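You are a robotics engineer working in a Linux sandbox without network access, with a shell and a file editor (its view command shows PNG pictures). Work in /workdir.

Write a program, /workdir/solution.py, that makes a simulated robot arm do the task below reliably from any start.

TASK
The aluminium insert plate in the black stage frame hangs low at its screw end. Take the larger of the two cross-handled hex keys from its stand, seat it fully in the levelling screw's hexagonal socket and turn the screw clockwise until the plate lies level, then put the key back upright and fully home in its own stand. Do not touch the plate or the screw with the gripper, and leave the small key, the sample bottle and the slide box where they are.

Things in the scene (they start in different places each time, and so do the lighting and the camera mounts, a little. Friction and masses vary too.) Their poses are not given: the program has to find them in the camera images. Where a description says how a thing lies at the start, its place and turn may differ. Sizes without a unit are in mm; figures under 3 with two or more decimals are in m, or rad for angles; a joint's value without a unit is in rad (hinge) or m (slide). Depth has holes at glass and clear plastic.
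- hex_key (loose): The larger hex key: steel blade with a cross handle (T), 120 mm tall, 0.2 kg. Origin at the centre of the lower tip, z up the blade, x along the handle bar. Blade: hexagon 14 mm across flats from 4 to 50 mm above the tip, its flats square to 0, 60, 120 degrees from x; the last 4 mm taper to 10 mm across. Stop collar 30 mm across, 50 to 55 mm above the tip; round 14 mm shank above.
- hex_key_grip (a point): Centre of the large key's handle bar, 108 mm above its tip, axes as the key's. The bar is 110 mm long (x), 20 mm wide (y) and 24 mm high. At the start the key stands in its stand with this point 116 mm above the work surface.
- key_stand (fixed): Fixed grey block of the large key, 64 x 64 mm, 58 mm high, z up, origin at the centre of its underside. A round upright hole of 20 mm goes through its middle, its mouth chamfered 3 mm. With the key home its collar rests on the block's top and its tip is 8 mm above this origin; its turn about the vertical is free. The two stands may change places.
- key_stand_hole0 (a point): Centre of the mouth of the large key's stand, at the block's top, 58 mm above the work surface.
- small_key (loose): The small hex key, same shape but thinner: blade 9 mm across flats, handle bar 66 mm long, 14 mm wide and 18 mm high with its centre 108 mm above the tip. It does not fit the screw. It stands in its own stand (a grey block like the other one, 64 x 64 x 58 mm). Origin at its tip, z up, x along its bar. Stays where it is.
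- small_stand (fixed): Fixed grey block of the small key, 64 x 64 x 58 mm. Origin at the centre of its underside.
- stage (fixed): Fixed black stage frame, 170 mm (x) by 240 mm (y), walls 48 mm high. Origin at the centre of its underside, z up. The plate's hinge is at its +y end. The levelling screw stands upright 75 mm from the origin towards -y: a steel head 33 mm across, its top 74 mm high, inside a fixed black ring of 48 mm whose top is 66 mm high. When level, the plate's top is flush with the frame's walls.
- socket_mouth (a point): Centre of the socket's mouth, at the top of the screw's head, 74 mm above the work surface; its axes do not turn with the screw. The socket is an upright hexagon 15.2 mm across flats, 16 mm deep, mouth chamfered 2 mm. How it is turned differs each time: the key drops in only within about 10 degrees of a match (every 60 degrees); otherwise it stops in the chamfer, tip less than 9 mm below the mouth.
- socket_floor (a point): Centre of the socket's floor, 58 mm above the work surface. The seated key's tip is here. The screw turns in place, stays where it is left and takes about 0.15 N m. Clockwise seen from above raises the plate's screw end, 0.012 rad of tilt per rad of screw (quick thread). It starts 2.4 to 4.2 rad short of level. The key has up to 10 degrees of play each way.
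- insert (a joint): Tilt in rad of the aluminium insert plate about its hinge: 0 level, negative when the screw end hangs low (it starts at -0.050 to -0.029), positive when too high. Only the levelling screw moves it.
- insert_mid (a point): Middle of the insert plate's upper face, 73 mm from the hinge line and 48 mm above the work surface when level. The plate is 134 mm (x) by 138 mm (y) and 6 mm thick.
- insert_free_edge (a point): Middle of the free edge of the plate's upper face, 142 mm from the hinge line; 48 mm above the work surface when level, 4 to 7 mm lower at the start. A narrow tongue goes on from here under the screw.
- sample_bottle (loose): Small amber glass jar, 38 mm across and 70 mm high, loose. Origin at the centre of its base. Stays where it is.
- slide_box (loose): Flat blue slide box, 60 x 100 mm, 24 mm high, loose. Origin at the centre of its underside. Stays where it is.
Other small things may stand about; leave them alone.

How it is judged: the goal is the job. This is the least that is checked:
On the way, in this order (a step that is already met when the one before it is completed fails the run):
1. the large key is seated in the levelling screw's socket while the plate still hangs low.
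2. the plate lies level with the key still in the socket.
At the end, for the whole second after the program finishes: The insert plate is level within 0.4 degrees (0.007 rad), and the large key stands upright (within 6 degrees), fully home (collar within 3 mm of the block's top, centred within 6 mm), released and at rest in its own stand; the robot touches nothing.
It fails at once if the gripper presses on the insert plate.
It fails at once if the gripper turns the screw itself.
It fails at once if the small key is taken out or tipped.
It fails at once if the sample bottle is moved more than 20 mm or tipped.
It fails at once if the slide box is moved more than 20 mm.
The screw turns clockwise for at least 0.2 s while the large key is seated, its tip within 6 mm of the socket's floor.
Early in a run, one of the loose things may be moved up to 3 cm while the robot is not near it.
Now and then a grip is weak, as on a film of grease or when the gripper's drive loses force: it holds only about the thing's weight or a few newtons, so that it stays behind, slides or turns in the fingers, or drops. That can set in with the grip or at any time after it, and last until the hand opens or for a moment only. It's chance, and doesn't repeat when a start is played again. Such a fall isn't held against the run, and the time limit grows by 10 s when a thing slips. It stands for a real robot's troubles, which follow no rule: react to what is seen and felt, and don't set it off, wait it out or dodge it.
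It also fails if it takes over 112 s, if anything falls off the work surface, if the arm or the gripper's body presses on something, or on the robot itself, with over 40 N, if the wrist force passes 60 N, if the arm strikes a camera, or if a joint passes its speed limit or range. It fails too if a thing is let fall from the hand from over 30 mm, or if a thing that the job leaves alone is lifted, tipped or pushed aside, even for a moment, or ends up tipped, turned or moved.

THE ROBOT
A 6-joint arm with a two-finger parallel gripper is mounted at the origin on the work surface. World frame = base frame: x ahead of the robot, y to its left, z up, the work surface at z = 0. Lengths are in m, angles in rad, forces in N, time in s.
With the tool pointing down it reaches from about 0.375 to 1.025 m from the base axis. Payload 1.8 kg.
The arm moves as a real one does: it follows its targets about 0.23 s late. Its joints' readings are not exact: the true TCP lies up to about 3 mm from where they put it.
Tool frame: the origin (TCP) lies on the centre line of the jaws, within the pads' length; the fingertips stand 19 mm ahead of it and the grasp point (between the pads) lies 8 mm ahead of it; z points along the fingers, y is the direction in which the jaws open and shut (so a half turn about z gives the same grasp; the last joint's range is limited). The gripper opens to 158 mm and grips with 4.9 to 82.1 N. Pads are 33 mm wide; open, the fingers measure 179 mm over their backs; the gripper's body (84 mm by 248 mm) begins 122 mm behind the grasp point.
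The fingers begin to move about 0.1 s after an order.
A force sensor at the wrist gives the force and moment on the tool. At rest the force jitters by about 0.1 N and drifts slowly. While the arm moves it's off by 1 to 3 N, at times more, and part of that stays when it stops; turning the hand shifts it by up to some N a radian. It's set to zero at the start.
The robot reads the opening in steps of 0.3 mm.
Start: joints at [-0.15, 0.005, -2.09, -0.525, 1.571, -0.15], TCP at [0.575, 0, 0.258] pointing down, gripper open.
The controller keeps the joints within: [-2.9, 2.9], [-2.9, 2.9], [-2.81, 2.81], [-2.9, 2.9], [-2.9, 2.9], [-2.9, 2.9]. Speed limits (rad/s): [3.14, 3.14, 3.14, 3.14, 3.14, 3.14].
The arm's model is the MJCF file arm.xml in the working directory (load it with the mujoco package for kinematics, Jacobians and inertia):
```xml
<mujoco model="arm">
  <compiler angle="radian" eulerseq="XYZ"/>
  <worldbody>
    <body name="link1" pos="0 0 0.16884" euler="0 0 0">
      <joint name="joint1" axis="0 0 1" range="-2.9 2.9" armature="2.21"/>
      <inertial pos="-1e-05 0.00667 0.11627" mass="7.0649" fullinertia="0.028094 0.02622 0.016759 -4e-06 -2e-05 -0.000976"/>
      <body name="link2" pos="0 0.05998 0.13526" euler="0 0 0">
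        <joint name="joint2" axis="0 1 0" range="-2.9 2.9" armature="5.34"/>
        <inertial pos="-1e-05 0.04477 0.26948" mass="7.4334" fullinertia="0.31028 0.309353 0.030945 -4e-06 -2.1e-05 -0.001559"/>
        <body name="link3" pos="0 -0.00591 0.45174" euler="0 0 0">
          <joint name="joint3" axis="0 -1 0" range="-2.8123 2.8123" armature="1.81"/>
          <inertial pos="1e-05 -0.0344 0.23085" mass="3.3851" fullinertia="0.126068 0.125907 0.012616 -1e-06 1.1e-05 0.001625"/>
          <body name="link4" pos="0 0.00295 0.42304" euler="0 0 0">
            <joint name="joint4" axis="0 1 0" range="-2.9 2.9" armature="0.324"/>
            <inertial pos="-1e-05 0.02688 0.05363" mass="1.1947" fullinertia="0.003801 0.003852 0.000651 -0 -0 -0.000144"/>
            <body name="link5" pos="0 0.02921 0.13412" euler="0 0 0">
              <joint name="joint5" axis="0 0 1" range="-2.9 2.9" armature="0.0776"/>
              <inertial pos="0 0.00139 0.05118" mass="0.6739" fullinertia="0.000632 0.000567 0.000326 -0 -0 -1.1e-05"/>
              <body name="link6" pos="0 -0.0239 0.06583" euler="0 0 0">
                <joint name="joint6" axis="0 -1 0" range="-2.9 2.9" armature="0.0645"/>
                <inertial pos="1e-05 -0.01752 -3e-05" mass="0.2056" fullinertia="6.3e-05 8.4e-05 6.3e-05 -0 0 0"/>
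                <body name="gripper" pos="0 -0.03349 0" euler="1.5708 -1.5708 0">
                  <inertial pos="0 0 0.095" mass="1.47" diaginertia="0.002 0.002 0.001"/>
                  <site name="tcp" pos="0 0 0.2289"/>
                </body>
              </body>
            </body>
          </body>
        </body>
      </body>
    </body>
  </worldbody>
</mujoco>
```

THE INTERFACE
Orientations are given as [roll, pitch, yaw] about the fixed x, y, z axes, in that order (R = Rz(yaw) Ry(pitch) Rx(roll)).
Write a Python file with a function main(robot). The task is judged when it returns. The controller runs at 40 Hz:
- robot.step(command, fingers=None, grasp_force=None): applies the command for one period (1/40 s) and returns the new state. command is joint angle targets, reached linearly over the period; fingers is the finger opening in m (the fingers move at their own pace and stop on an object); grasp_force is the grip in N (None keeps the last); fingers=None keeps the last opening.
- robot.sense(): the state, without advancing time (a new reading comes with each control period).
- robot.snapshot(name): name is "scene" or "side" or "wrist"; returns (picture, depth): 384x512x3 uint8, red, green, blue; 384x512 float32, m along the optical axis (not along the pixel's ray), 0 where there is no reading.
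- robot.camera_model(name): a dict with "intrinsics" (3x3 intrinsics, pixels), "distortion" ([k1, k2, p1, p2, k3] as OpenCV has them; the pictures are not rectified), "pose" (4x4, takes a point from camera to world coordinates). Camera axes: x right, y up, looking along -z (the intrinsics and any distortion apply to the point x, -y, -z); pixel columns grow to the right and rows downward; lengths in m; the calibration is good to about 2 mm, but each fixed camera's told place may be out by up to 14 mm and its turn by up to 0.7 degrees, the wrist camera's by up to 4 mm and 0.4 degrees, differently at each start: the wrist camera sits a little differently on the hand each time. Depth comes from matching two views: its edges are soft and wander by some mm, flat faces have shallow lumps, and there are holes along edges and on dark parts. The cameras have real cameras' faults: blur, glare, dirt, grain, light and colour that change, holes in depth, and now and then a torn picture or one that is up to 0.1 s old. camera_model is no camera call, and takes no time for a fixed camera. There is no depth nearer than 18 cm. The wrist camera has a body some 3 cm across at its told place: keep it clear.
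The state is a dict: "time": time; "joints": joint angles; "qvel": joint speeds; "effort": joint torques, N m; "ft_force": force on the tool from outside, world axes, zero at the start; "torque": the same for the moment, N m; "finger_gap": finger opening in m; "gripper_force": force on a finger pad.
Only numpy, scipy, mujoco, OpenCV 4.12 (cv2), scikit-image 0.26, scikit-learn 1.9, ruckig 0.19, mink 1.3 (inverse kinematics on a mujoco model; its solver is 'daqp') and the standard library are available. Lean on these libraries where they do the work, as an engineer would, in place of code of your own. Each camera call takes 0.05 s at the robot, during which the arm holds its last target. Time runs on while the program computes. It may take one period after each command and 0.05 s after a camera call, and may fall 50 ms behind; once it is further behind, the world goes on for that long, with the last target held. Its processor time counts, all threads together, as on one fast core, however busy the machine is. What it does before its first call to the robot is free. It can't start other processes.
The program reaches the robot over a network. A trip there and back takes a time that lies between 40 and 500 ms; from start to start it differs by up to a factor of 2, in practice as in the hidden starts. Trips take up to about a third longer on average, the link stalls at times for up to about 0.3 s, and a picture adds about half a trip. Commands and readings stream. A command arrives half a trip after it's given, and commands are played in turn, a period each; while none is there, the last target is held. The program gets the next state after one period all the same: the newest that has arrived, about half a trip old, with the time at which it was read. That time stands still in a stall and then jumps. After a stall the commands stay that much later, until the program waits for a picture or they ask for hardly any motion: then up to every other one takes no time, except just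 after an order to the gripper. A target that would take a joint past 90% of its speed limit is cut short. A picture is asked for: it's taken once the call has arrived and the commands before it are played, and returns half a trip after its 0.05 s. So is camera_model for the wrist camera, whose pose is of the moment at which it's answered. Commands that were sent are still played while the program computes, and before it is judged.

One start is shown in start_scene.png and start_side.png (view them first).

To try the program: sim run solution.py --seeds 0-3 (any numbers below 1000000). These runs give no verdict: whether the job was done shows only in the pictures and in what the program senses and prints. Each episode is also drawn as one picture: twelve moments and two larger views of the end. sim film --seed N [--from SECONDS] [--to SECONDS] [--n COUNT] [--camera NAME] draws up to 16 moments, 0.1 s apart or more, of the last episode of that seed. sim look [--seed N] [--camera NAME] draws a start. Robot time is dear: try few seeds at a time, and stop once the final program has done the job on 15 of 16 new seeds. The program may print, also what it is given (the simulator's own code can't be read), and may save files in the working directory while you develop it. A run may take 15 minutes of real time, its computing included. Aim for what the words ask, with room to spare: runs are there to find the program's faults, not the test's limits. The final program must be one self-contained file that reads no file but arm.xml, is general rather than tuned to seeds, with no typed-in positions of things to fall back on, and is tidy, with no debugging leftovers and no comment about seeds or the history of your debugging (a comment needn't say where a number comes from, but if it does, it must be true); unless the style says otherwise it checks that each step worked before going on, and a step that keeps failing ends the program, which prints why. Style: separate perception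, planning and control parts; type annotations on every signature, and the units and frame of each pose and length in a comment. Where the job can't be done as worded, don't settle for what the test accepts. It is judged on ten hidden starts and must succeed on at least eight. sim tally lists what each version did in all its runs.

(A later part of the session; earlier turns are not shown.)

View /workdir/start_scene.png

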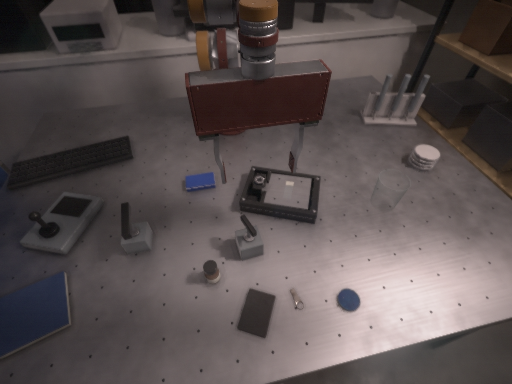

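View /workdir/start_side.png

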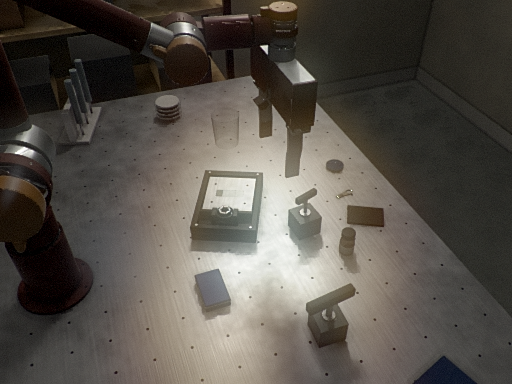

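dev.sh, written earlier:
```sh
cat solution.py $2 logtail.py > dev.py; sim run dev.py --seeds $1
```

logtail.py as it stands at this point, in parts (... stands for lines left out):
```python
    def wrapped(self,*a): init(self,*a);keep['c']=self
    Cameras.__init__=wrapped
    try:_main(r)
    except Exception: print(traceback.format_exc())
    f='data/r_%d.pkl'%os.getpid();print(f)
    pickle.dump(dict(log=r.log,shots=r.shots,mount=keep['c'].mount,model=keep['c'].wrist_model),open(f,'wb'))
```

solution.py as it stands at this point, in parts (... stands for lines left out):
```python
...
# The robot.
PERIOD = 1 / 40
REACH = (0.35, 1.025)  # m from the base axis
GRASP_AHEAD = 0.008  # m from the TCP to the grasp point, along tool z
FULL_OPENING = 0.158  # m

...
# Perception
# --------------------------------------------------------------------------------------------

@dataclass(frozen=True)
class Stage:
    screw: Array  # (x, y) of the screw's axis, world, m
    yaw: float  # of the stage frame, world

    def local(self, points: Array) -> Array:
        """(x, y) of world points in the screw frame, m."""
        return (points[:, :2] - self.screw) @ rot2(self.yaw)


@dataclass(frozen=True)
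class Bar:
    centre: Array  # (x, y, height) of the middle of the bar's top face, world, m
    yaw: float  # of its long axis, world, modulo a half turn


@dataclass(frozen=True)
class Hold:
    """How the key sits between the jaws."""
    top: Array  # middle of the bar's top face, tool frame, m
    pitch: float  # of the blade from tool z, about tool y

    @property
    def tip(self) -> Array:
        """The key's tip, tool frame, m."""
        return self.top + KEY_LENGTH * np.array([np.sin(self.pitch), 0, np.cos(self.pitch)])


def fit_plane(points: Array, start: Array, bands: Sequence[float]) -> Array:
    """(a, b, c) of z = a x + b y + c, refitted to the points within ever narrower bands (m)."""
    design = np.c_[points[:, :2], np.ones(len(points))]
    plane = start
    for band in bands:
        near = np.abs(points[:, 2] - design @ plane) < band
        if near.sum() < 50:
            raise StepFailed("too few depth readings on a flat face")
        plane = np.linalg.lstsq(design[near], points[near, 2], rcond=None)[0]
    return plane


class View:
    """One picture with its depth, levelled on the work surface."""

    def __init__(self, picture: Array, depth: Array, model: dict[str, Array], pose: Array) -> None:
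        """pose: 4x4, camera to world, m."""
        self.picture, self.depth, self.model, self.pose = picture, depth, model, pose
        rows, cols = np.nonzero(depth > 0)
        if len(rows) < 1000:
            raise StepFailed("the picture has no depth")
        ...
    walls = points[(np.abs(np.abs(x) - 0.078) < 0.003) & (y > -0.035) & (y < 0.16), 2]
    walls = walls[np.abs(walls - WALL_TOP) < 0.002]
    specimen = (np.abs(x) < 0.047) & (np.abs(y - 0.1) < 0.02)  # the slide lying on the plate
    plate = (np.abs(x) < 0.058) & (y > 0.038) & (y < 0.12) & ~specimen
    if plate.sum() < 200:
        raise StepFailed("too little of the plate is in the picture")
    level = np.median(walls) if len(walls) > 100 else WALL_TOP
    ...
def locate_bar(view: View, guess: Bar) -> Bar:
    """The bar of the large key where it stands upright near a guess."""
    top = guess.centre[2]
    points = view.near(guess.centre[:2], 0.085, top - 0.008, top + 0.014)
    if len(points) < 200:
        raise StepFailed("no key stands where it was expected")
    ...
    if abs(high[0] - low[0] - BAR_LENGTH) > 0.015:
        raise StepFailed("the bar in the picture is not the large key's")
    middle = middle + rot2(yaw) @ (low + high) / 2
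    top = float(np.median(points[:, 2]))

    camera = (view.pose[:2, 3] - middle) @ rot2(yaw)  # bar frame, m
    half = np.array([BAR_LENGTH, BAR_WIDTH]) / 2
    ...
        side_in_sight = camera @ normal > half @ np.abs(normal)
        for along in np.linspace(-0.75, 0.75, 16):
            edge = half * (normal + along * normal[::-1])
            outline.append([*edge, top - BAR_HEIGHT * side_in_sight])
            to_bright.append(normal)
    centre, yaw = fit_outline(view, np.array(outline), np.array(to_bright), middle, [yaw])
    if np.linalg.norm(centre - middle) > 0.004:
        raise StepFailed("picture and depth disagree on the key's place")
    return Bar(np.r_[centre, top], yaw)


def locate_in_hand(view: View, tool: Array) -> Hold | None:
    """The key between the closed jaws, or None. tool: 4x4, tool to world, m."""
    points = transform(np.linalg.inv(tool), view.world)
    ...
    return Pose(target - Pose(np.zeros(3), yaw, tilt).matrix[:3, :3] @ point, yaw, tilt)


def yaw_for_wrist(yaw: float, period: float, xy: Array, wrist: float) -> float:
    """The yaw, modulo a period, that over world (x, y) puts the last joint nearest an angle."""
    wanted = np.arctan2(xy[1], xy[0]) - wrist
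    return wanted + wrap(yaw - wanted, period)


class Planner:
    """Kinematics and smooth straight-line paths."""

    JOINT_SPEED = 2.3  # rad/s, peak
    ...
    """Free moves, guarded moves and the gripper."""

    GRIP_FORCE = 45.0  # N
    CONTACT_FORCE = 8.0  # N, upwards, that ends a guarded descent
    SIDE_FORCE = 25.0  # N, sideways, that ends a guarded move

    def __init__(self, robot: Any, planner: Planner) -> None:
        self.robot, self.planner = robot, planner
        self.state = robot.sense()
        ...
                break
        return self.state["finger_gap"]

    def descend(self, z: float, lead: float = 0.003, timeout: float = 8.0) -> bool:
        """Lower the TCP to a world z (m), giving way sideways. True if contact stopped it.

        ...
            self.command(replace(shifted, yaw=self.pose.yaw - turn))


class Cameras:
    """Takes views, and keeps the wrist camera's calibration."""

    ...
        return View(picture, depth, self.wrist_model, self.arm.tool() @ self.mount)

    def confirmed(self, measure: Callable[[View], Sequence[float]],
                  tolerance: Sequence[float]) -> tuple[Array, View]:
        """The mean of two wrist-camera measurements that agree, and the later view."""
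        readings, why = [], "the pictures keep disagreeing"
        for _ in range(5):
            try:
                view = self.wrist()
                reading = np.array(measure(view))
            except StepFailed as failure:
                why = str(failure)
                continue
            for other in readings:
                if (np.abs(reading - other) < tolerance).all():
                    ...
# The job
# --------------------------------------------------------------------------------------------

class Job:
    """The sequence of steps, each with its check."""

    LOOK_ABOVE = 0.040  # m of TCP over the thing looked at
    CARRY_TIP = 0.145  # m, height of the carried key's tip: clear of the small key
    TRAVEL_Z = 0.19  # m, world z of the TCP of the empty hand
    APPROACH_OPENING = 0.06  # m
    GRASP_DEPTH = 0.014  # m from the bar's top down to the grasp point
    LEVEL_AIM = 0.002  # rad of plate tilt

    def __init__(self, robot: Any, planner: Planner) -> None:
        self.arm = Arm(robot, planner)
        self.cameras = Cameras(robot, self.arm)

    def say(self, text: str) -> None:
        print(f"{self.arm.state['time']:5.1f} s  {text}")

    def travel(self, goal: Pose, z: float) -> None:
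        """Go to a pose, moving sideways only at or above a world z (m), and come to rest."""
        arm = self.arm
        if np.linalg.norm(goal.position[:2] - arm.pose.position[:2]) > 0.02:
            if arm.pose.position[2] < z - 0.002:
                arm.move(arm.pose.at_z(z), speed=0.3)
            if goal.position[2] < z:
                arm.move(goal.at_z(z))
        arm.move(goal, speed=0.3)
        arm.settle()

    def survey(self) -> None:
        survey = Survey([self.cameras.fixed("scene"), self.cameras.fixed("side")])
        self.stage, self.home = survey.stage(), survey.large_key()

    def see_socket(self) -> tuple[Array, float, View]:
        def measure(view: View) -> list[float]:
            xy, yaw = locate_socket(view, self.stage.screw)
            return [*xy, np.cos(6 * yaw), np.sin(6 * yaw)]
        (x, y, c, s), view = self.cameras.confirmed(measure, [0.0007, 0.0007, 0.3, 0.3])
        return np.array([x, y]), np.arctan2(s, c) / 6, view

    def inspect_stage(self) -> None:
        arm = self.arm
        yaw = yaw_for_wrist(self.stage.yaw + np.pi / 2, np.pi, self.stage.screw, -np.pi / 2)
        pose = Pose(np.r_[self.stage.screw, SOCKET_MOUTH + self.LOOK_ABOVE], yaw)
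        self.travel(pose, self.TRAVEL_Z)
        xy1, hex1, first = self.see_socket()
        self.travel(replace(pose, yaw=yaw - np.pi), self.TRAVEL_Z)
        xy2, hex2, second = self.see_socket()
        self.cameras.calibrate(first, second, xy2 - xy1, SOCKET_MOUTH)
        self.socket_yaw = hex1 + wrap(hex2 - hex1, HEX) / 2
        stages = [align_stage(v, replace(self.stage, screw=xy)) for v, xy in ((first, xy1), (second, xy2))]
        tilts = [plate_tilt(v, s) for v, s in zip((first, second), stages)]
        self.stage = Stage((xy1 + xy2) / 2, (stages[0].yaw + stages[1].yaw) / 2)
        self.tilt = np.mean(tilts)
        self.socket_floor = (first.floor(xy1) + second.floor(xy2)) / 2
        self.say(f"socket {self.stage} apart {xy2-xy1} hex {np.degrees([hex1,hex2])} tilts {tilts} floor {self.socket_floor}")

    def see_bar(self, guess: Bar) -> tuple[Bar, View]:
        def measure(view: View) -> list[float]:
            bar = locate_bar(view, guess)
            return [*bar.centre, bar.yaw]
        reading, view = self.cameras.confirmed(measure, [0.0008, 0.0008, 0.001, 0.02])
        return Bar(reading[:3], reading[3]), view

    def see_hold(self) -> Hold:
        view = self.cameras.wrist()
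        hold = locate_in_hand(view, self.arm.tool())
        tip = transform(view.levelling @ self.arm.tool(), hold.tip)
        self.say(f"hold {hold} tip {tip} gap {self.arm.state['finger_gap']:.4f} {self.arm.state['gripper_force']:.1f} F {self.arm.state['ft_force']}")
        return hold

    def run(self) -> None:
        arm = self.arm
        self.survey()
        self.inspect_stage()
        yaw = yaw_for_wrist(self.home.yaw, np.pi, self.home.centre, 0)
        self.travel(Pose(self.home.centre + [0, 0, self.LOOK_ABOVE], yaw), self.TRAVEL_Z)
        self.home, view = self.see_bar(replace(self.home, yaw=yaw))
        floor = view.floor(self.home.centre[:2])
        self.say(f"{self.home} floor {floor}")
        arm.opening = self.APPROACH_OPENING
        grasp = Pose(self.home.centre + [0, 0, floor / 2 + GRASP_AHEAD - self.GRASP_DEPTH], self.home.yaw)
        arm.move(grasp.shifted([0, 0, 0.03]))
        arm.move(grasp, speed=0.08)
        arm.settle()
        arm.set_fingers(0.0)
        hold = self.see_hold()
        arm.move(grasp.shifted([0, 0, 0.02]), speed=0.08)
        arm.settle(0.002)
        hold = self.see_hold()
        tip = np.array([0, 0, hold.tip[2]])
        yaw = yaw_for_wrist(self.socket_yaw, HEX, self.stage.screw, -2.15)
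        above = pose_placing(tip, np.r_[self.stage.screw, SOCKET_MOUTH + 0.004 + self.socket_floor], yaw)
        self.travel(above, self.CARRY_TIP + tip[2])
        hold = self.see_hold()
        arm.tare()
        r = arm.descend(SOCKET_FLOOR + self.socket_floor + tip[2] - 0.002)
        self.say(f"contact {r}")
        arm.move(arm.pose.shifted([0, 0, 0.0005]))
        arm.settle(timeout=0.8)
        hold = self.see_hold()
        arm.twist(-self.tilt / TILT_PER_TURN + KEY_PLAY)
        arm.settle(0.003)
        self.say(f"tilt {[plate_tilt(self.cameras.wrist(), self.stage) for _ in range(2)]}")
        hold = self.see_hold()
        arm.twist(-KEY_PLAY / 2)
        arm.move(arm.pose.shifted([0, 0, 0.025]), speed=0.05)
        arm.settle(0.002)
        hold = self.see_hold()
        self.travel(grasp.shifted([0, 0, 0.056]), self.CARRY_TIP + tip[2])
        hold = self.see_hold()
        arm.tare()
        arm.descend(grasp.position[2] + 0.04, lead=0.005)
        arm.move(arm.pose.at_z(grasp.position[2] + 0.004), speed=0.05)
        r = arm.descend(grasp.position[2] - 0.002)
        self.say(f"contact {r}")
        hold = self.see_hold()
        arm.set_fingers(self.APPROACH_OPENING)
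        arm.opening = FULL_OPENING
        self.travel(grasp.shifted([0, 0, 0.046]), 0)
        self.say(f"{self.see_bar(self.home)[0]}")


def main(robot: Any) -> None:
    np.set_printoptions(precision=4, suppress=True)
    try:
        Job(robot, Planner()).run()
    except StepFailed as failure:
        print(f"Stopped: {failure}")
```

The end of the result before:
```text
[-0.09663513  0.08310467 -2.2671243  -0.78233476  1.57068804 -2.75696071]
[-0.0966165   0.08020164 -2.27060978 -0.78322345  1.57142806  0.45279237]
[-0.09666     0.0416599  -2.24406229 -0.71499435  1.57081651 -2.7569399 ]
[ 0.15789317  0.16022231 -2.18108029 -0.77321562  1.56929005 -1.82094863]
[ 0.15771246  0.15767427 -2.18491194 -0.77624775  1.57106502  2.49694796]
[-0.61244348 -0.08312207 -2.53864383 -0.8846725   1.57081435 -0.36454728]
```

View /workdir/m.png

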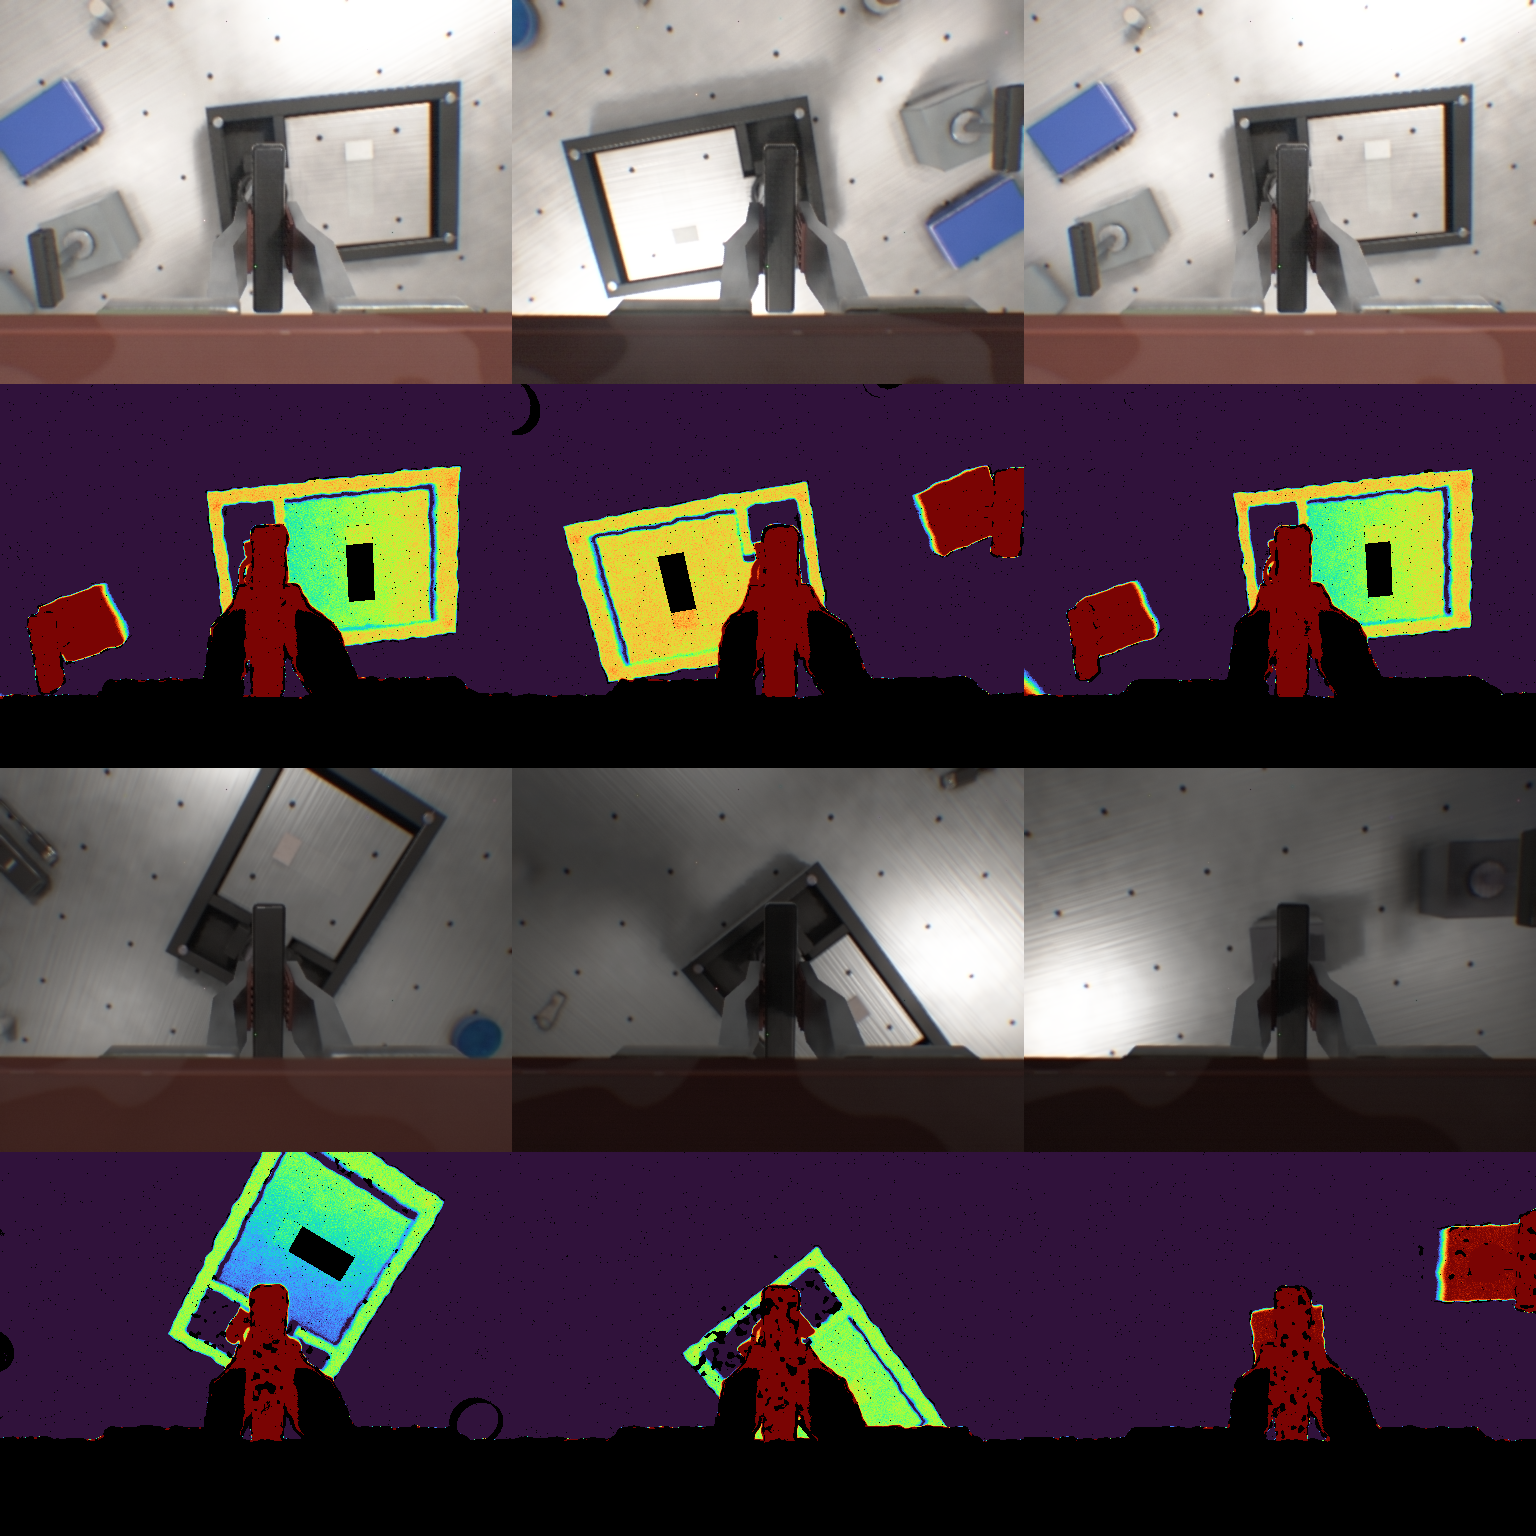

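```bash
cd /workdir; cat > edit1.py <<'E'
s=open('solution.py').read()
def rep(a,b,new):
    global s
    i=s.index(a);j=s.index(b,i) if b else len(s);s=s[:i]+new+s[j:]
rep('@dataclass(frozen=True)\nclass Bar','def fit_plane','''@dataclass(frozen=True)
class Bar:
    centre: Array  # (x, y, height) of the middle of the bar's top face, world, m
    yaw: float  # of its long axis, world, modulo a half turn
    slope: float = 0.0  # rise per length along that axis


@dataclass(frozen=True)
class Hold:
    """How the key sits between the jaws."""
    top: Array  # middle of the bar's top face, tool frame, m
    pitch: float  # of the blade from tool z, about tool y

    @property
    def tip(self) -> Array:
        """The key's tip, tool frame, m."""
        return self.top + KEY_LENGTH * np.array([np.sin(self.pitch), 0, np.cos(self.pitch)])


@dataclass(frozen=True)
class Holder:
    """An upright hole that takes the key: its stand or the screw's socket."""
    name: str
    xy: Array  # of its axis, world, m
    floor: float  # world z of the work surface there, m
    mouth: float  # height, m
    seat: float  # height of the tip of the key when fully in, m

    def point(self, height: float) -> Array:
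        """World (x, y, z) of the point of its axis at a height, m."""
        return np.r_[self.xy, self.floor + height]

    def contains(self, tip: Array) -> bool:
        """Whether a key's tip at world (x, y, z), m, is inside."""
        return np.linalg.norm(tip[:2] - self.xy) < 0.008 and tip[2] < self.floor + self.mouth - 0.002


''')
s=s.replace('plate = (np.abs(x) < 0.058) & (y > 0.038)','plate = (np.abs(x) < 0.061) & (y > 0.038)').replace('plate.sum() < 200','plate.sum() < 400')
s=s.replace("top - 0.008, top + 0.014)","top - 0.010, top + 0.012)")
s=s.replace('''    top = float(np.median(points[:, 2]))
''','''    local = np.c_[(points[:, :2] - middle) @ rot2(yaw), points[:, 2]]  # bar frame and height, m
    slope, _, top = fit_plane(local[np.abs(local[:, 1]) < 0.006],
                              np.array([0, 0, np.median(local[:, 2])]), (0.008, 0.002, 0.001))
''').replace("top - BAR_HEIGHT * side_in_sight]","top + slope * edge[0] - BAR_HEIGHT * side_in_sight]").replace("return Bar(np.r_[centre, top], yaw)","return Bar(np.r_[centre, top], yaw, slope)")
rep('def locate_in_hand','# -------','''def locate_in_hand(view: View, tool: Array) -> Hold:
    """The key held across its bar. tool: 4x4, tool to world, m.

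    The jaws close on the middle of the bar, so an offset or pitch too small to tell from the
    depth's noise is taken as none.
    """
    points = transform(np.linalg.inv(tool), view.world)
    x, y, z = points.T
    strip = points[(np.abs(y) < 0.006) & (np.abs(x) < 0.08) & (z > -0.04) & (z < 0.05)]
    core = strip[np.abs(strip[:, 0] - 0.005) < 0.04]
    if len(core) < 150:
        raise StepFailed("the key is not seen between the jaws")
    slope, _, level = fit_plane(core, np.array([0, 0, np.median(core[:, 2])]),
                                (0.02, 0.008, 0.004, 0.002, 0.001))
    pitch = -np.arctan(slope)
    on_top = strip[np.abs(strip[:, 2] - slope * strip[:, 0] - level) < 0.003]
    offset = np.percentile(on_top[:, 0], 99.5) - BAR_LENGTH / 2 * np.cos(pitch)
    offset = offset if abs(offset + 0.0007) > 0.003 else 0.0
    return Hold(np.array([offset, 0, slope * offset + level]), pitch if abs(pitch) > 0.01 else 0.0)


''')
s=s.replace('''class Planner:
''','''def pose_standing(hold: Hold, tip: Array, yaw: float) -> Pose:
    """The pose that stands the held key upright with its tip at world (x, y, z), m."""
    return pose_placing(hold.tip, tip, yaw, -hold.pitch)


def plan_seating_yaw(stage: Stage, socket_yaw: float, turn: float) -> float:
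    """A tool yaw that matches the socket and leaves the last joint room for a clockwise turn.

    Of those, the one that ends with the plate least hidden behind the fingers.
    """
    first = yaw_for_wrist(socket_yaw, HEX, stage.screw, HEX / 2 - WRIST_LIMIT)
    room = WRIST_LIMIT - wrist_angle(stage.screw, first) - turn - 0.3
    yaws = first - HEX * np.arange(max(0, int(room / HEX)) + 1)
    return max(yaws, key=lambda yaw: min(np.sin(yaw - turn - stage.yaw), 0.0))


class Planner:
''')
rep('def yaw_for_wrist','def pose_standing','''def wrist_angle(xy: Array, yaw: float) -> float:
    """The last joint's angle with the tool pointing down over world (x, y), m."""
    return np.arctan2(xy[1], xy[0]) - np.arcsin(ARM_OFFSET / np.linalg.norm(xy)) - yaw


def yaw_for_wrist(yaw: float, period: float, xy: Array, wrist: float) -> float:
    """The yaw, modulo a period, that over world (x, y), m, puts the last joint nearest an angle."""
    wanted = wrist_angle(xy, 0.0) - wrist
    return wanted + wrap(yaw - wanted, period)


''')
s=s.replace('''GRASP_AHEAD =''','''ARM_OFFSET = 0.0862  # m from the base axis to the plane of the wrist
WRIST_LIMIT = 2.84  # rad, usable range of the last joint
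GRASP_AHEAD =''')
rep('    def descend','class Cameras','''    def descend(self, z: float, lead: float = 0.0035) -> bool:
        """Lower the TCP to a world z (m). True if a contact stopped it.

        The target stays within `lead` (m) of the measured position, which bounds the force that
        can build up before the delayed readings tell of a contact.
        """
        stuck, lowest = 0, np.inf
        while stuck * PERIOD < 2.0:
            force, measured = self.force(), self.tool()[2, 3]
            if force[2] > self.CONTACT_FORCE or np.linalg.norm(force[:2]) > self.SIDE_FORCE:
                self.command(self.pose.at_z(measured + 0.0005))
                return True
            if measured < z + 0.0005:
                return False
            stuck, lowest = (0, measured) if measured < lowest - 0.0003 else (stuck + 1, lowest)
            commanded = self.pose.position[2]
            self.command(self.pose.at_z(
                min(commanded, max(z, measured - lead, commanded - 0.03 * PERIOD))))
        return True

    def twist(self, angle: float, pivot: Array) -> None:
        """Turn the tool clockwise, seen from above, about the upright line at world (x, y), m."""
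        start = self.pose
        count = int(max(0.5, np.pi / 2 * abs(angle) / self.TWIST_SPEED) / PERIOD)
        for turn in angle * (1 - np.cos(np.linspace(0, np.pi, count))) / 2:
            if np.linalg.norm(self.force()) > self.SIDE_FORCE + 10 or abs(self.state["torque"][2]) > 1.5:
                raise StepFailed("the key binds while turning")
            xy = pivot + rot2(-turn) @ (start.position[:2] - pivot)
            self.command(Pose(np.r_[xy, start.position[2]], start.yaw - turn, start.tilt))


''')
s=s.replace('''    SIDE_FORCE = 25.0  # N, sideways, that ends a guarded move
''','''    SIDE_FORCE = 25.0  # N, sideways, that ends a guarded move
    TWIST_SPEED = 1.6  # rad/s, peak
''').replace("CONTACT_FORCE = 8.0","CONTACT_FORCE = 6.0")
rep('class Job:',None,'''class Job:
    """The steps of the job, each with its check."""

    CLEAR_Z = 0.170  # m, world z of the TCP at which the fingertips pass over the keys
    CLEAR_TIP = 0.145  # m, height at which the carried key's tip does
    LOOK_ABOVE = 0.042  # m from a bar's top up to the TCP, to look at it
    GRASP_DEPTH = 0.014  # m from a bar's top down to the grasp point
    APPROACH_OPENING = 0.06  # m
    LEVEL_AIM = 0.002  # rad of plate tilt
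    SLACK = 0.25  # rad that a newly seated key turns before the screw follows
    ATTEMPTS = 6

    def __init__(self, robot: Any, planner: Planner) -> None:
        self.arm = Arm(robot, planner)
        self.cameras = Cameras(robot, self.arm)
        self.hold: Hold | None = None
        survey = Survey([self.cameras.fixed("scene"), self.cameras.fixed("side")])
        self.stage, self.home_bar = survey.stage(), survey.large_key()
        self.socket, self.socket_yaw, self.tilt = self.inspect_stage()
        self.stand = self.inspect_stand()
        self.key_place: Holder | None = self.stand  # the hole the key was last known to be in

    def run(self) -> None:
        """Do the job, setting the key down and taking it afresh whenever a step fails."""
        for _ in range(self.ATTEMPTS):
            try:
                self.grasp_key()
                self.level_plate()
                self.stow_key()
                self.say("done: the plate is level and the key is home")
                return
            except StepFailed as failure:
                self.say(f"setback: {failure}")
                self.free_hand()
        raise StepFailed("too many setbacks")

    def say(self, text: str) -> None:
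        """Print a line of the log."""
        print(f"{self.arm.state['time']:5.1f} s  {text}")

    def travel(self, goal: Pose, z: float) -> None:
        """Send a move to a pose that goes sideways only with the TCP at or above a world z (m)."""
        arm = self.arm
        if np.linalg.norm(goal.position[:2] - arm.pose.position[:2]) > 0.02:
            if arm.pose.position[2] < z - 0.004:
                arm.move(arm.pose.at_z(z), speed=0.3)
            if goal.position[2] < z - 0.004:
                arm.move(goal.at_z(z))
        arm.move(goal)

    # Looking.

    def see_socket(self) -> tuple[Array, float, View]:
        """The socket's world (x, y) in m, the yaw of its flats, and the view used."""
        def measure(view: View) -> list[float]:
            xy, yaw = locate_socket(view, self.stage.screw)
            return [*xy, np.cos(6 * yaw), np.sin(6 * yaw)]
        self.arm.settle()
        (x, y, cos, sin), view = self.cameras.confirmed(measure, [0.0007, 0.0007, 0.3, 0.3])
        return np.array([x, y]), np.arctan2(sin, cos) / 6, view

    def see_tilt(self) -> float:
        """The plate's tilt."""
        return self.cameras.confirmed(lambda view: [plate_tilt(view, self.stage)], [0.0015])[0][0]

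    def see_bar(self, guess: Bar) -> tuple[Bar, View]:
        """Go above the standing key; its bar, and the view used."""
        def measure(view: View) -> list[float]:
            bar = locate_bar(view, guess)
            return [*bar.centre, bar.yaw, bar.slope]
        above = Pose(guess.centre + [0, 0, self.LOOK_ABOVE], guess.yaw)
        self.travel(above, max(self.CLEAR_Z, above.position[2]))
        self.arm.settle()
        reading, view = self.cameras.confirmed(measure, [0.0008, 0.0008, 0.001, 0.02, 0.02])
        return Bar(reading[:3], *reading[3:]), view

    def see_hold(self) -> bool:
        """Measure how the key sits in the hand. True if it has moved there."""
        def measure(view: View) -> list[float]:
            if abs(self.arm.state["finger_gap"] - BAR_WIDTH) > 0.004:
                raise StepFailed("the bar is not between the jaws")
            hold = locate_in_hand(view, self.arm.tool())
            return [*hold.top, hold.pitch]
        known = [] if self.hold is None else [np.r_[self.hold.top, self.hold.pitch]]
        reading, _ = self.cameras.confirmed(measure, [0.002, 0.002, 0.001, 0.015], known)
        hold = Hold(reading[:3], reading[3])
        moved = self.hold is not None and np.linalg.norm(hold.tip - self.hold.tip) > 0.002
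        if moved:
            self.say(f"the key has moved in the hand: {hold}")
        self.hold = hold
        return moved

    def tip(self) -> Array:
        """World (x, y, z) of the held key's tip, m."""
        return transform(self.arm.tool(), self.hold.tip)

    def inspect_stage(self) -> tuple[Holder, float, float]:
        """The socket, the yaw of its flats and the plate's tilt, seen from two opposite sides."""
        yaw = yaw_for_wrist(self.stage.yaw + np.pi / 2, np.pi, self.stage.screw, -np.pi / 2)
        sightings = []
        for side in (yaw, yaw - np.pi):
            self.travel(Pose(np.r_[self.stage.screw, self.CLEAR_Z], side), self.CLEAR_Z)
            sightings.append(self.see_socket())
        places, flats, views = zip(*sightings)
        self.cameras.calibrate(*views, places[1] - places[0], SOCKET_MOUTH)
        stages = [align_stage(view, replace(self.stage, screw=xy)) for xy, view in zip(places, views)]
        tilt = np.mean([plate_tilt(view, stage) for view, stage in zip(views, stages)])
        self.stage = Stage(np.mean(places, axis=0), np.mean([stage.yaw for stage in stages]))
        floor = np.mean([view.floor(self.stage.screw) for view in views])
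        self.say(f"socket at {self.stage.screw.round(4)}, plate tilt {tilt:.4f}")
        return (Holder("socket", self.stage.screw, floor, SOCKET_MOUTH, SOCKET_FLOOR),
                flats[0] + wrap(flats[1] - flats[0], HEX) / 2, tilt)

    def inspect_stand(self) -> Holder:
        """The large key's stand, from the key that stands in it."""
        yaw = yaw_for_wrist(self.home_bar.yaw, np.pi, self.home_bar.centre[:2], 0.0)
        self.home_bar, view = self.see_bar(replace(self.home_bar, yaw=yaw))
        self.bar: Bar | None = self.home_bar  # the latest sighting, until the key is touched
        xy = self.home_bar.centre[:2]
        self.say(f"large key at {xy.round(4)}")
        return Holder("stand", xy, view.floor(xy), STAND_TOP, HOME_TIP)

    def look_past_key(self) -> None:
        """Measure the plate and the socket's turn from beside the screw, the key held clear."""
        yaw = yaw_for_wrist(self.stage.yaw + np.pi / 2, 2 * np.pi, self.socket.xy, 0.0)
        wrist = wrist_angle(self.socket.xy, yaw)
        yaw += wrist - np.clip(wrist, -2.5, 2.5)
        tip = self.socket.point(self.CLEAR_TIP) - np.r_[rot2(yaw) @ [0.08, 0], 0]
        self.carry(pose_standing(self.hold, tip, yaw))
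        _, self.socket_yaw, _ = self.see_socket()
        self.tilt = self.see_tilt()
        self.say(f"plate tilt {self.tilt:.4f}, seen from beside the screw")

    # Handling the key.

    def grasp_key(self) -> None:
        """Grip the middle of the bar of the key where it stands."""
        arm = self.arm
        if self.key_place is None:
            raise SystemExit("lost")
        place = self.key_place
        if self.bar is None:
            wrist = -1.25 if place is self.socket and not self.is_level() else 0.0
            yaw = yaw_for_wrist(arm.pose.yaw, np.pi, place.xy, wrist)
            self.bar, _ = self.see_bar(Bar(np.r_[place.xy, place.seat + KEY_LENGTH], yaw))
        bar, self.bar = self.bar, None
        along = rot2(bar.yaw)[:, 0]
        xy = place.xy + along * (along @ (bar.centre[:2] - place.xy)) if place is self.socket else bar.centre[:2]
        z = bar.centre[2] + place.floor / 2 + GRASP_AHEAD - self.GRASP_DEPTH
        grasp = Pose(np.r_[xy, z], bar.yaw)
        arm.opening = self.APPROACH_OPENING
        arm.move(grasp.at_z(arm.pose.position[2] - 0.008))
        arm.move(grasp, speed=0.1)
        arm.settle()
        arm.tare()
        arm.set_fingers(0.0)
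        self.see_hold()
        self.require_firm_grip()
        if self.hold.pitch:
            arm.move(pose_standing(self.hold, self.tip(), bar.yaw), speed=0.05, spin=0.3)

    def require_firm_grip(self) -> None:
        """Fail if the pads press with much less than the ordered force."""
        if self.arm.state["gripper_force"] < 0.7 * Arm.GRIP_FORCE:
            raise StepFailed(f"the grip is weak ({self.arm.state['gripper_force']:.0f} N)")

    def withdraw(self) -> None:
        """Draw the key out of its hole, checking part way that it comes along."""
        arm, place = self.arm, self.key_place
        if place is None:
            return
        self.require_firm_grip()
        arm.move(arm.pose.shifted([0, 0, 0.009]), speed=0.05)
        arm.settle(0.005, 1.0)
        if self.see_hold():
            raise StepFailed(f"the key stays behind in the {place.name}")
        self.require_firm_grip()
        self.key_place, self.last_place = None, place
        arm.move(arm.pose.shifted([0, 0, self.CLEAR_TIP - place.seat - 0.009]), speed=0.25)

    def carry(self, goal: Pose) -> None:
        """Take the key out of its hole, if it is in one, and to a pose over everything."""
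        self.withdraw()
        self.travel(goal, goal.position[2])

    def insert(self, place: Holder, yaw: float) -> bool:
        """Lower the key, held upright at a yaw, into a hole below. True if it went fully in."""
        arm = self.arm
        self.see_hold()
        arm.move(pose_standing(self.hold, place.point(place.mouth + 0.004), yaw), speed=0.2)
        arm.settle(0.001)
        arm.tare()
        tip_to_tcp = arm.pose.position[2] - place.point(place.mouth + 0.004)[2] + place.floor
        if place.mouth - place.seat > 0.03:
            if arm.descend(tip_to_tcp + place.mouth - 0.009, lead=0.005):
                self.see_hold()
                return False
            self.key_place = place
            arm.move(arm.pose.at_z(tip_to_tcp + place.seat + 0.003), speed=0.08)
        return self.press_home(place)

    def press_home(self, place: Holder) -> bool:
        """Lower the key until it is felt to stop. True if it is then fully in a hole."""
        short = self.tip()[2] - place.point(place.seat)[2]
        self.arm.descend(self.arm.tool()[2, 3] - short - 0.0025)
        self.see_hold()
        short = self.tip()[2] - place.point(place.seat)[2]
        self.say(f"key stops {1000 * short:.1f} mm short of its seat in the {place.name} F {self.arm.force().round(1)} {self.arm.state['gripper_force']:.0f}")
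        if short < 0.004:
            self.key_place = place
        return short < 0.002

    def seat_key(self) -> None:
        """Bring the key to the socket and seat it, trying other turns if it stops in the chamfer."""
        if self.socket_yaw is None:
            self.look_past_key()
        yaw = plan_seating_yaw(self.stage, self.socket_yaw, self.SLACK - self.tilt / TILT_PER_TURN)
        self.carry(pose_standing(self.hold, self.socket.point(self.CLEAR_TIP), yaw))
        self.socket_yaw = None
        for turn in (0.0, 0.25, 0.8):
            if self.insert(self.socket, yaw - turn):
                return
            self.key_place = None
            self.arm.move(self.arm.pose.shifted([0, 0, self.socket.point(SOCKET_MOUTH + 0.005)[2] - self.tip()[2]]), speed=0.05)
        raise StepFailed("the key does not go into the socket")

    def is_level(self) -> bool:
        """Whether the plate was last seen level."""
        return self.tilt is not None and abs(self.tilt) < self.LEVEL_AIM

    def turn_screw(self) -> None:
        """Turn the seated key until the plate is seen to be level, or cannot be seen."""
        arm, slack, direction = self.arm, self.SLACK, 1
        for _ in range(4):
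            wanted = -self.tilt / TILT_PER_TURN
            if wanted * direction < 0:
                direction, slack = -direction, 2 * KEY_PLAY
            wrist = arm.target[5]
            turn = np.clip(wanted + direction * slack, -WRIST_LIMIT - wrist, WRIST_LIMIT - wrist)
            if abs(turn) < 0.1:
                raise StepFailed("the wrist is at the end of its range")
            self.tilt, slack = None, 0.0
            arm.twist(turn, transform(arm.pose.matrix, self.hold.tip)[:2])
            arm.settle(0.01, 1.0)
            try:
                self.tilt = self.see_tilt()
            except StepFailed:
                break
            self.say(f"plate tilt {self.tilt:.4f} after a turn of {turn:.2f} F {self.arm.force().round(1)}")
            if self.is_level():
                break
        arm.twist(-direction * KEY_PLAY / 2, transform(arm.pose.matrix, self.hold.tip)[:2])

    def level_plate(self) -> None:
        """Seat the key and turn the screw until the plate is seen to be level."""
        for _ in range(3):
            if self.tilt is None:
                self.look_past_key()
            if self.is_level():
                return
            if self.key_place is not self.socket:
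                self.seat_key()
            self.turn_screw()
        raise StepFailed("the plate does not come level")

    def set_in_stand(self) -> None:
        """Carry the key to its stand and lower it home."""
        wrist = np.clip(self.arm.target[5], -1.2, 1.2)
        yaw = yaw_for_wrist(self.home_bar.yaw, np.pi, self.stand.xy, wrist)
        self.carry(pose_standing(self.hold, self.stand.point(self.CLEAR_TIP), yaw))
        for _ in range(3):
            if self.insert(self.stand, yaw) or self.key_place is self.stand:
                return
            self.arm.move(self.arm.pose.shifted([0, 0, 0.015]), speed=0.05)
        raise StepFailed("the key does not go into its stand")

    def release(self) -> None:
        """Let go of the key and rise clear of it."""
        arm = self.arm
        arm.set_fingers(self.APPROACH_OPENING)
        self.hold = None
        arm.move(replace(arm.pose.shifted([0, 0, 0.048]), tilt=0.0), speed=0.2)

    def stow_key(self) -> None:
        """Put the key back in its stand and see that it is home."""
        if self.key_place is not self.stand:
            self.set_in_stand()
        self.release()
        bar, _ = self.see_bar(replace(self.home_bar, yaw=self.arm.pose.yaw))
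        error = bar.centre - self.home_bar.centre
        self.say(f"key stands {(1000 * error).round(1)} mm from where it was")
        if abs(error[2]) > 0.0015 or np.linalg.norm(error[:2]) > 0.005 or abs(bar.slope) > 0.05:
            raise StepFailed("the key is not fully home")

    def free_hand(self) -> None:
        """After a setback, leave the key in the hole it is in or in its stand, and let go."""
        if self.arm.opening > 0:
            return
        if abs(self.arm.state["finger_gap"] - BAR_WIDTH) < 0.004 and self.hold is not None:
            if self.key_place is None:
                self.set_in_stand()
            elif self.tip()[2] > self.key_place.point(self.key_place.seat + 0.003)[2]:
                self.press_home(self.key_place)
        self.release()


def main(robot: Any) -> None:
    try:
        Job(robot, Planner()).run()
    except StepFailed as failure:
        print(f"Stopped: {failure}")
''')
s=s.replace('''                  tolerance: Sequence[float]) -> tuple[Array, View]:
        """The mean of two wrist-camera measurements that agree, and the later view."""
        readings, why = [], "the pictures keep disagreeing"
        for _ in range(5):''','''                  tolerance: Sequence[float], known: Sequence[Array] = ()) -> tuple[Array, View]:
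        """The mean of a wrist-camera measurement and an earlier one that agrees, and its view."""
        readings, why, failures = list(known), "the pictures keep disagreeing", 0
        for _ in range(5):''').replace('''                why = str(failure)
                continue''','''                why, failures = str(failure), failures + 1
                if failures == 3:
                    break
                continue''')
open('solution.py','w').write(s)
E
python edit1.py; python -c "
from solution import *
P=Planner();q=np.array([-0.15, 0.005, -2.09, -0.525, 1.571, -0.15])
for xy in ([.5,.1],[.42,-.2],[.7,.2]):
  print(P.joints(Pose(np.r_[xy,.2],.2),q)[5],wrist_angle(np.array(xy),.2))"; sed -i 's/except Exception: print/except BaseException: print/' logtail.py; bash dev.sh 20-27 | grep -v "printed\|drawn"
```

```text
-0.1725353795202007 -0.17247229616261128
-0.8308667408098869 -0.8307977477587287
-0.04042845616580376 -0.040383573883185586
seed 20: ran (54.58 s, 0.92 s of it while the program computed)
  peaks (forces smoothed over 0.04 s; joint_speed as a share of its limit): {'wrist_N': 30.54, 'joint_speed': 0.71}
     11.2 s  socket at [0.4424 0.1412], plate tilt -0.0476
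     15.4 s  large key at [ 0.5541 -0.0937]
     30.7 s  key stops -0.4 mm short of its seat in the socket F [-12.    3.3  18.2] 45
     36.9 s  plate tilt -0.0013 after a turn of 4.22 F [-12.3   1.9  19.1]
     49.4 s  key stops 0.7 mm short of its seat in the stand F [-18.7   2.5  26.1] 45
     53.1 s  key stands [2.  0.3 0. ] mm from where it was
     53.1 s  done: the plate is level and the key is home
    data/r_12357.pkl
seed 21: ran (53.2 s, 0.92 s of it while the program computed)
  peaks (forces smoothed over 0.04 s; joint_speed as a share of its limit): {'wrist_N': 27.0, 'joint_speed': 0.71}
     10.8 s  socket at [0.4382 0.0197], plate tilt -0.0448
     14.6 s  large key at [ 0.5398 -0.1488]
     28.7 s  key stops -0.3 mm short of its seat in the socket F [-11.5   5.3  21.7] 45
     34.3 s  plate tilt -0.0022 after a turn of 3.98 F [-12.9   3.8  22.6]
     36.5 s  plate tilt 0.0001 after a turn of 0.18 F [-10.9   3.6  20.5]
     48.3 s  key stops 0.5 mm short of its seat in the stand F [-6.7  2.1 18.4] 45
     51.7 s  key stands [ 2.9 -1.2  0. ] mm from where it was
     51.7 s  done: the plate is level and the key is home
    data/r_12354.pkl
seed 22: stopped at 96.15 s: the program stopped with an error, or used up its computing time (96.15 s, 0.82 s of it while the program computed)
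  peaks (forces smoothed over 0.04 s; joint_speed as a share of its limit): {'wrist_N': 20.64, 'joint_speed': 0.71}
    Traceback (most recent call last):
      File "/workdir/dev.py", line 978, in main
        pickle.dump(dict(log=r.log,shots=r.shots,mount=keep['c'].mount,model=keep['c'].wrist_model),open(f,'wb'))
        ~~~~~~~~~~~^^^^^^^^^^^^^^^^^^^^^^^^^^^^^^^^^^^^^^^^^^^^^^^^^^^^^^^^^^^^^^^^^^^^^^^^^^^^^^^^^^^^^^^^^^^^^^
    OSError: [Errno 27] File too large
     10.8 s  socket at [ 0.4251 -0.0082], plate tilt -0.0367
     15.6 s  large key at [ 0.595  -0.0666]
     28.5 s  key stops -1.3 mm short of its seat in the socket F [-9.8 -2.6 15. ] 45
     33.3 s  plate tilt -0.0021 after a turn of 3.31 F [-9.3 -1.8 14. ]
     35.3 s  plate tilt 0.0000 after a turn of 0.18 F [-9.2 -1.4 14.1]
     46.5 s  key stops -0.7 mm short of its seat in the stand F [-2.2  0.7  9. ] 45
     49.6 s  key stands [ 5.4 -0.4 -0. ] mm from where it was
     49.6 s  setback: the key is not fully home
     58.9 s  key stands [ 5.5 -0.4  0. ] mm from where it was
     58.9 s  setback: the key is not fully home
     68.3 s  key stands [ 5.4 -0.3 -0. ] mm from where it was
     68.3 s  setback: the key is not fully home
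     77.6 s  key stands [ 5.4 -0.3  0. ] mm from where it was
     77.6 s  setback: the key is not fully home
     87.0 s  key stands [ 5.4 -0.4 -0. ] mm from where it was
     87.0 s  setback: the key is not fully home
     96.0 s  key stands [ 5.4 -0.3 -0. ] mm from where it was
     96.0 s  setback: the key is not fully home
    Stopped: too many setbacks
    data/r_12353.pkl
seed 23: ran (72.3 s, 0.99 s of it while the program computed)
  peaks (forces smoothed over 0.04 s; joint_speed as a share of its limit): {'wrist_N': 20.82, 'joint_speed': 0.71}
      8.5 s  socket at [0.4704 0.206 ], plate tilt -0.0334
     13.1 s  large key at [ 0.4695 -0.3641]
     16.6 s  setback: the grip is weak (10 N)
     23.2 s  setback: the grip is weak (20 N)
     39.5 s  key stops 6.8 mm short of its seat in the socket F [-0.8  0.7 -0.1] 45
     44.2 s  key stops 7.4 mm short of its seat in the socket F [-2.5  0.2 -0.6] 45
     50.2 s  key stops -0.7 mm short of its seat in the socket F [-12.1   1.5  18.1] 45
     54.5 s  plate tilt -0.0035 after a turn of 3.03 F [-9.4 -1.  16. ]
     56.8 s  plate tilt -0.0006 after a turn of 0.29 F [-10.9  -1.6  18.2]
     68.0 s  key stops 0.3 mm short of its seat in the stand F [-7.1  7.  18.5] 45
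     70.8 s  key stands [ 4.7 -1.7  0. ] mm from where it was
     70.8 s  done: the plate is level and the key is home
    data/r_12352.pkl
seed 24: ran (55.02 s, 0.93 s of it while the program computed)
  peaks (forces smoothed over 0.04 s; joint_speed as a share of its limit): {'wrist_N': 16.67, 'joint_speed': 0.71}
      9.9 s  socket at [0.5829 0.0344], plate tilt -0.0400
     14.0 s  large key at [ 0.5885 -0.348 ]
     30.3 s  key stops -1.0 mm short of its seat in the socket F [-10.3  -3.7  13.4] 45
     35.6 s  plate tilt -0.0016 after a turn of 3.58 F [-7.1 -2.6 10.4]
     48.2 s  key stops -0.3 mm short of its seat in the stand F [-1.8  1.3  8.9] 45
     53.5 s  key stands [ 2.1 -1.1 -0. ] mm from where it was
     53.5 s  done: the plate is level and the key is home
    data/r_17354.pkl
seed 25: ran (87.31 s, 0.94 s of it while the program computed)
  peaks (forces smoothed over 0.04 s; joint_speed as a share of its limit): {'wrist_N': 20.05, 'joint_speed': 0.71}
     10.5 s  socket at [0.5154 0.0269], plate tilt -0.0405
     16.4 s  large key at [ 0.3618 -0.3857]
     32.5 s  key stops -1.4 mm short of its seat in the socket F [-8.9 -4.1 12.4] 45
     38.0 s  plate tilt -0.0025 after a turn of 3.63 F [-7.9 -2.4 12.3]
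     40.6 s  plate tilt 0.0006 after a turn of 0.21 F [-7.5 -2.4 11.5]
     43.4 s  the key has moved in the hand: Hold(top=array([ 0.        ,  0.        , -0.00662689]), pitch=np.float64(-0.016716116596443162))
     43.4 s  setback: the key stays behind in the socket
     46.4 s  key stops -1.3 mm short of its seat in the socket F [-8.5  1.8 13.7] 45
     69.5 s  key stops -0.8 mm short of its seat in the stand F [-1.3  1.8  9.1] 45
     75.0 s  key stands [ 5.  -0.6 -0. ] mm from where it was
     75.0 s  setback: the key is not fully home
     85.7 s  key stands [ 5.  -0.4 -0. ] mm from where it was
     85.7 s  done: the plate is level and the key is home
    data/r_17409.pkl
seed 26: ran (54.16 s, 0.94 s of it while the program computed)
  peaks (forces smoothed over 0.04 s; joint_speed as a share of its limit): {'wrist_N': 22.41, 'joint_speed': 0.71}
      9.3 s  socket at [0.6123 0.1167], plate tilt -0.0439
     12.8 s  large key at [ 0.5869 -0.0404]
     24.9 s  key stops 6.4 mm short of its seat in the socket F [-0.6  3.8 -0.2] 45
     31.7 s  key stops -0.9 mm short of its seat in the socket F [-5.3  4.6 11.3] 45
     37.1 s  plate tilt 0.0018 after a turn of 3.90 F [-11.8   2.   18.2]
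     48.9 s  key stops 0.0 mm short of its seat in the stand F [-3.9  0.9 12.9] 45
     52.7 s  key stands [ 2.6 -0.7 -0.1] mm from where it was
     52.7 s  done: the plate is level and the key is home
    data/r_19498.pkl
seed 27: ran (67.13 s, 0.85 s of it while the program computed)
  peaks (forces smoothed over 0.04 s; joint_speed as a share of its limit): {'wrist_N': 27.28, 'joint_speed': 0.71}
      8.6 s  socket at [0.5409 0.0251], plate tilt -0.0501
     12.3 s  large key at [ 0.5827 -0.3375]
     24.1 s  key stops 6.8 mm short of its seat in the socket F [-1.3  3.1  0.5] 45
     28.5 s  key stops 6.9 mm short of its seat in the socket F [-0.4  3.   0.4] 45
     34.8 s  key stops -0.6 mm short of its seat in the socket F [-6.7  6.2 16.2] 45
     40.1 s  plate tilt -0.0102 after a turn of 4.07 F [-10.6   4.6  18.6]
     40.1 s  setback: the wrist is at the end of its range
     51.9 s  plate tilt -0.0011 after a turn of 1.10 F [-1.1 -5.3  0.5]
     62.7 s  key stops 0.1 mm short of its seat in the stand F [-1.6  1.2  9.4] 45
     65.6 s  key stands [ 1.7 -1.4 -0. ] mm from where it was
     65.6 s  done: the plate is level and the key is home
    data/r_21480.pkl
8 run
```

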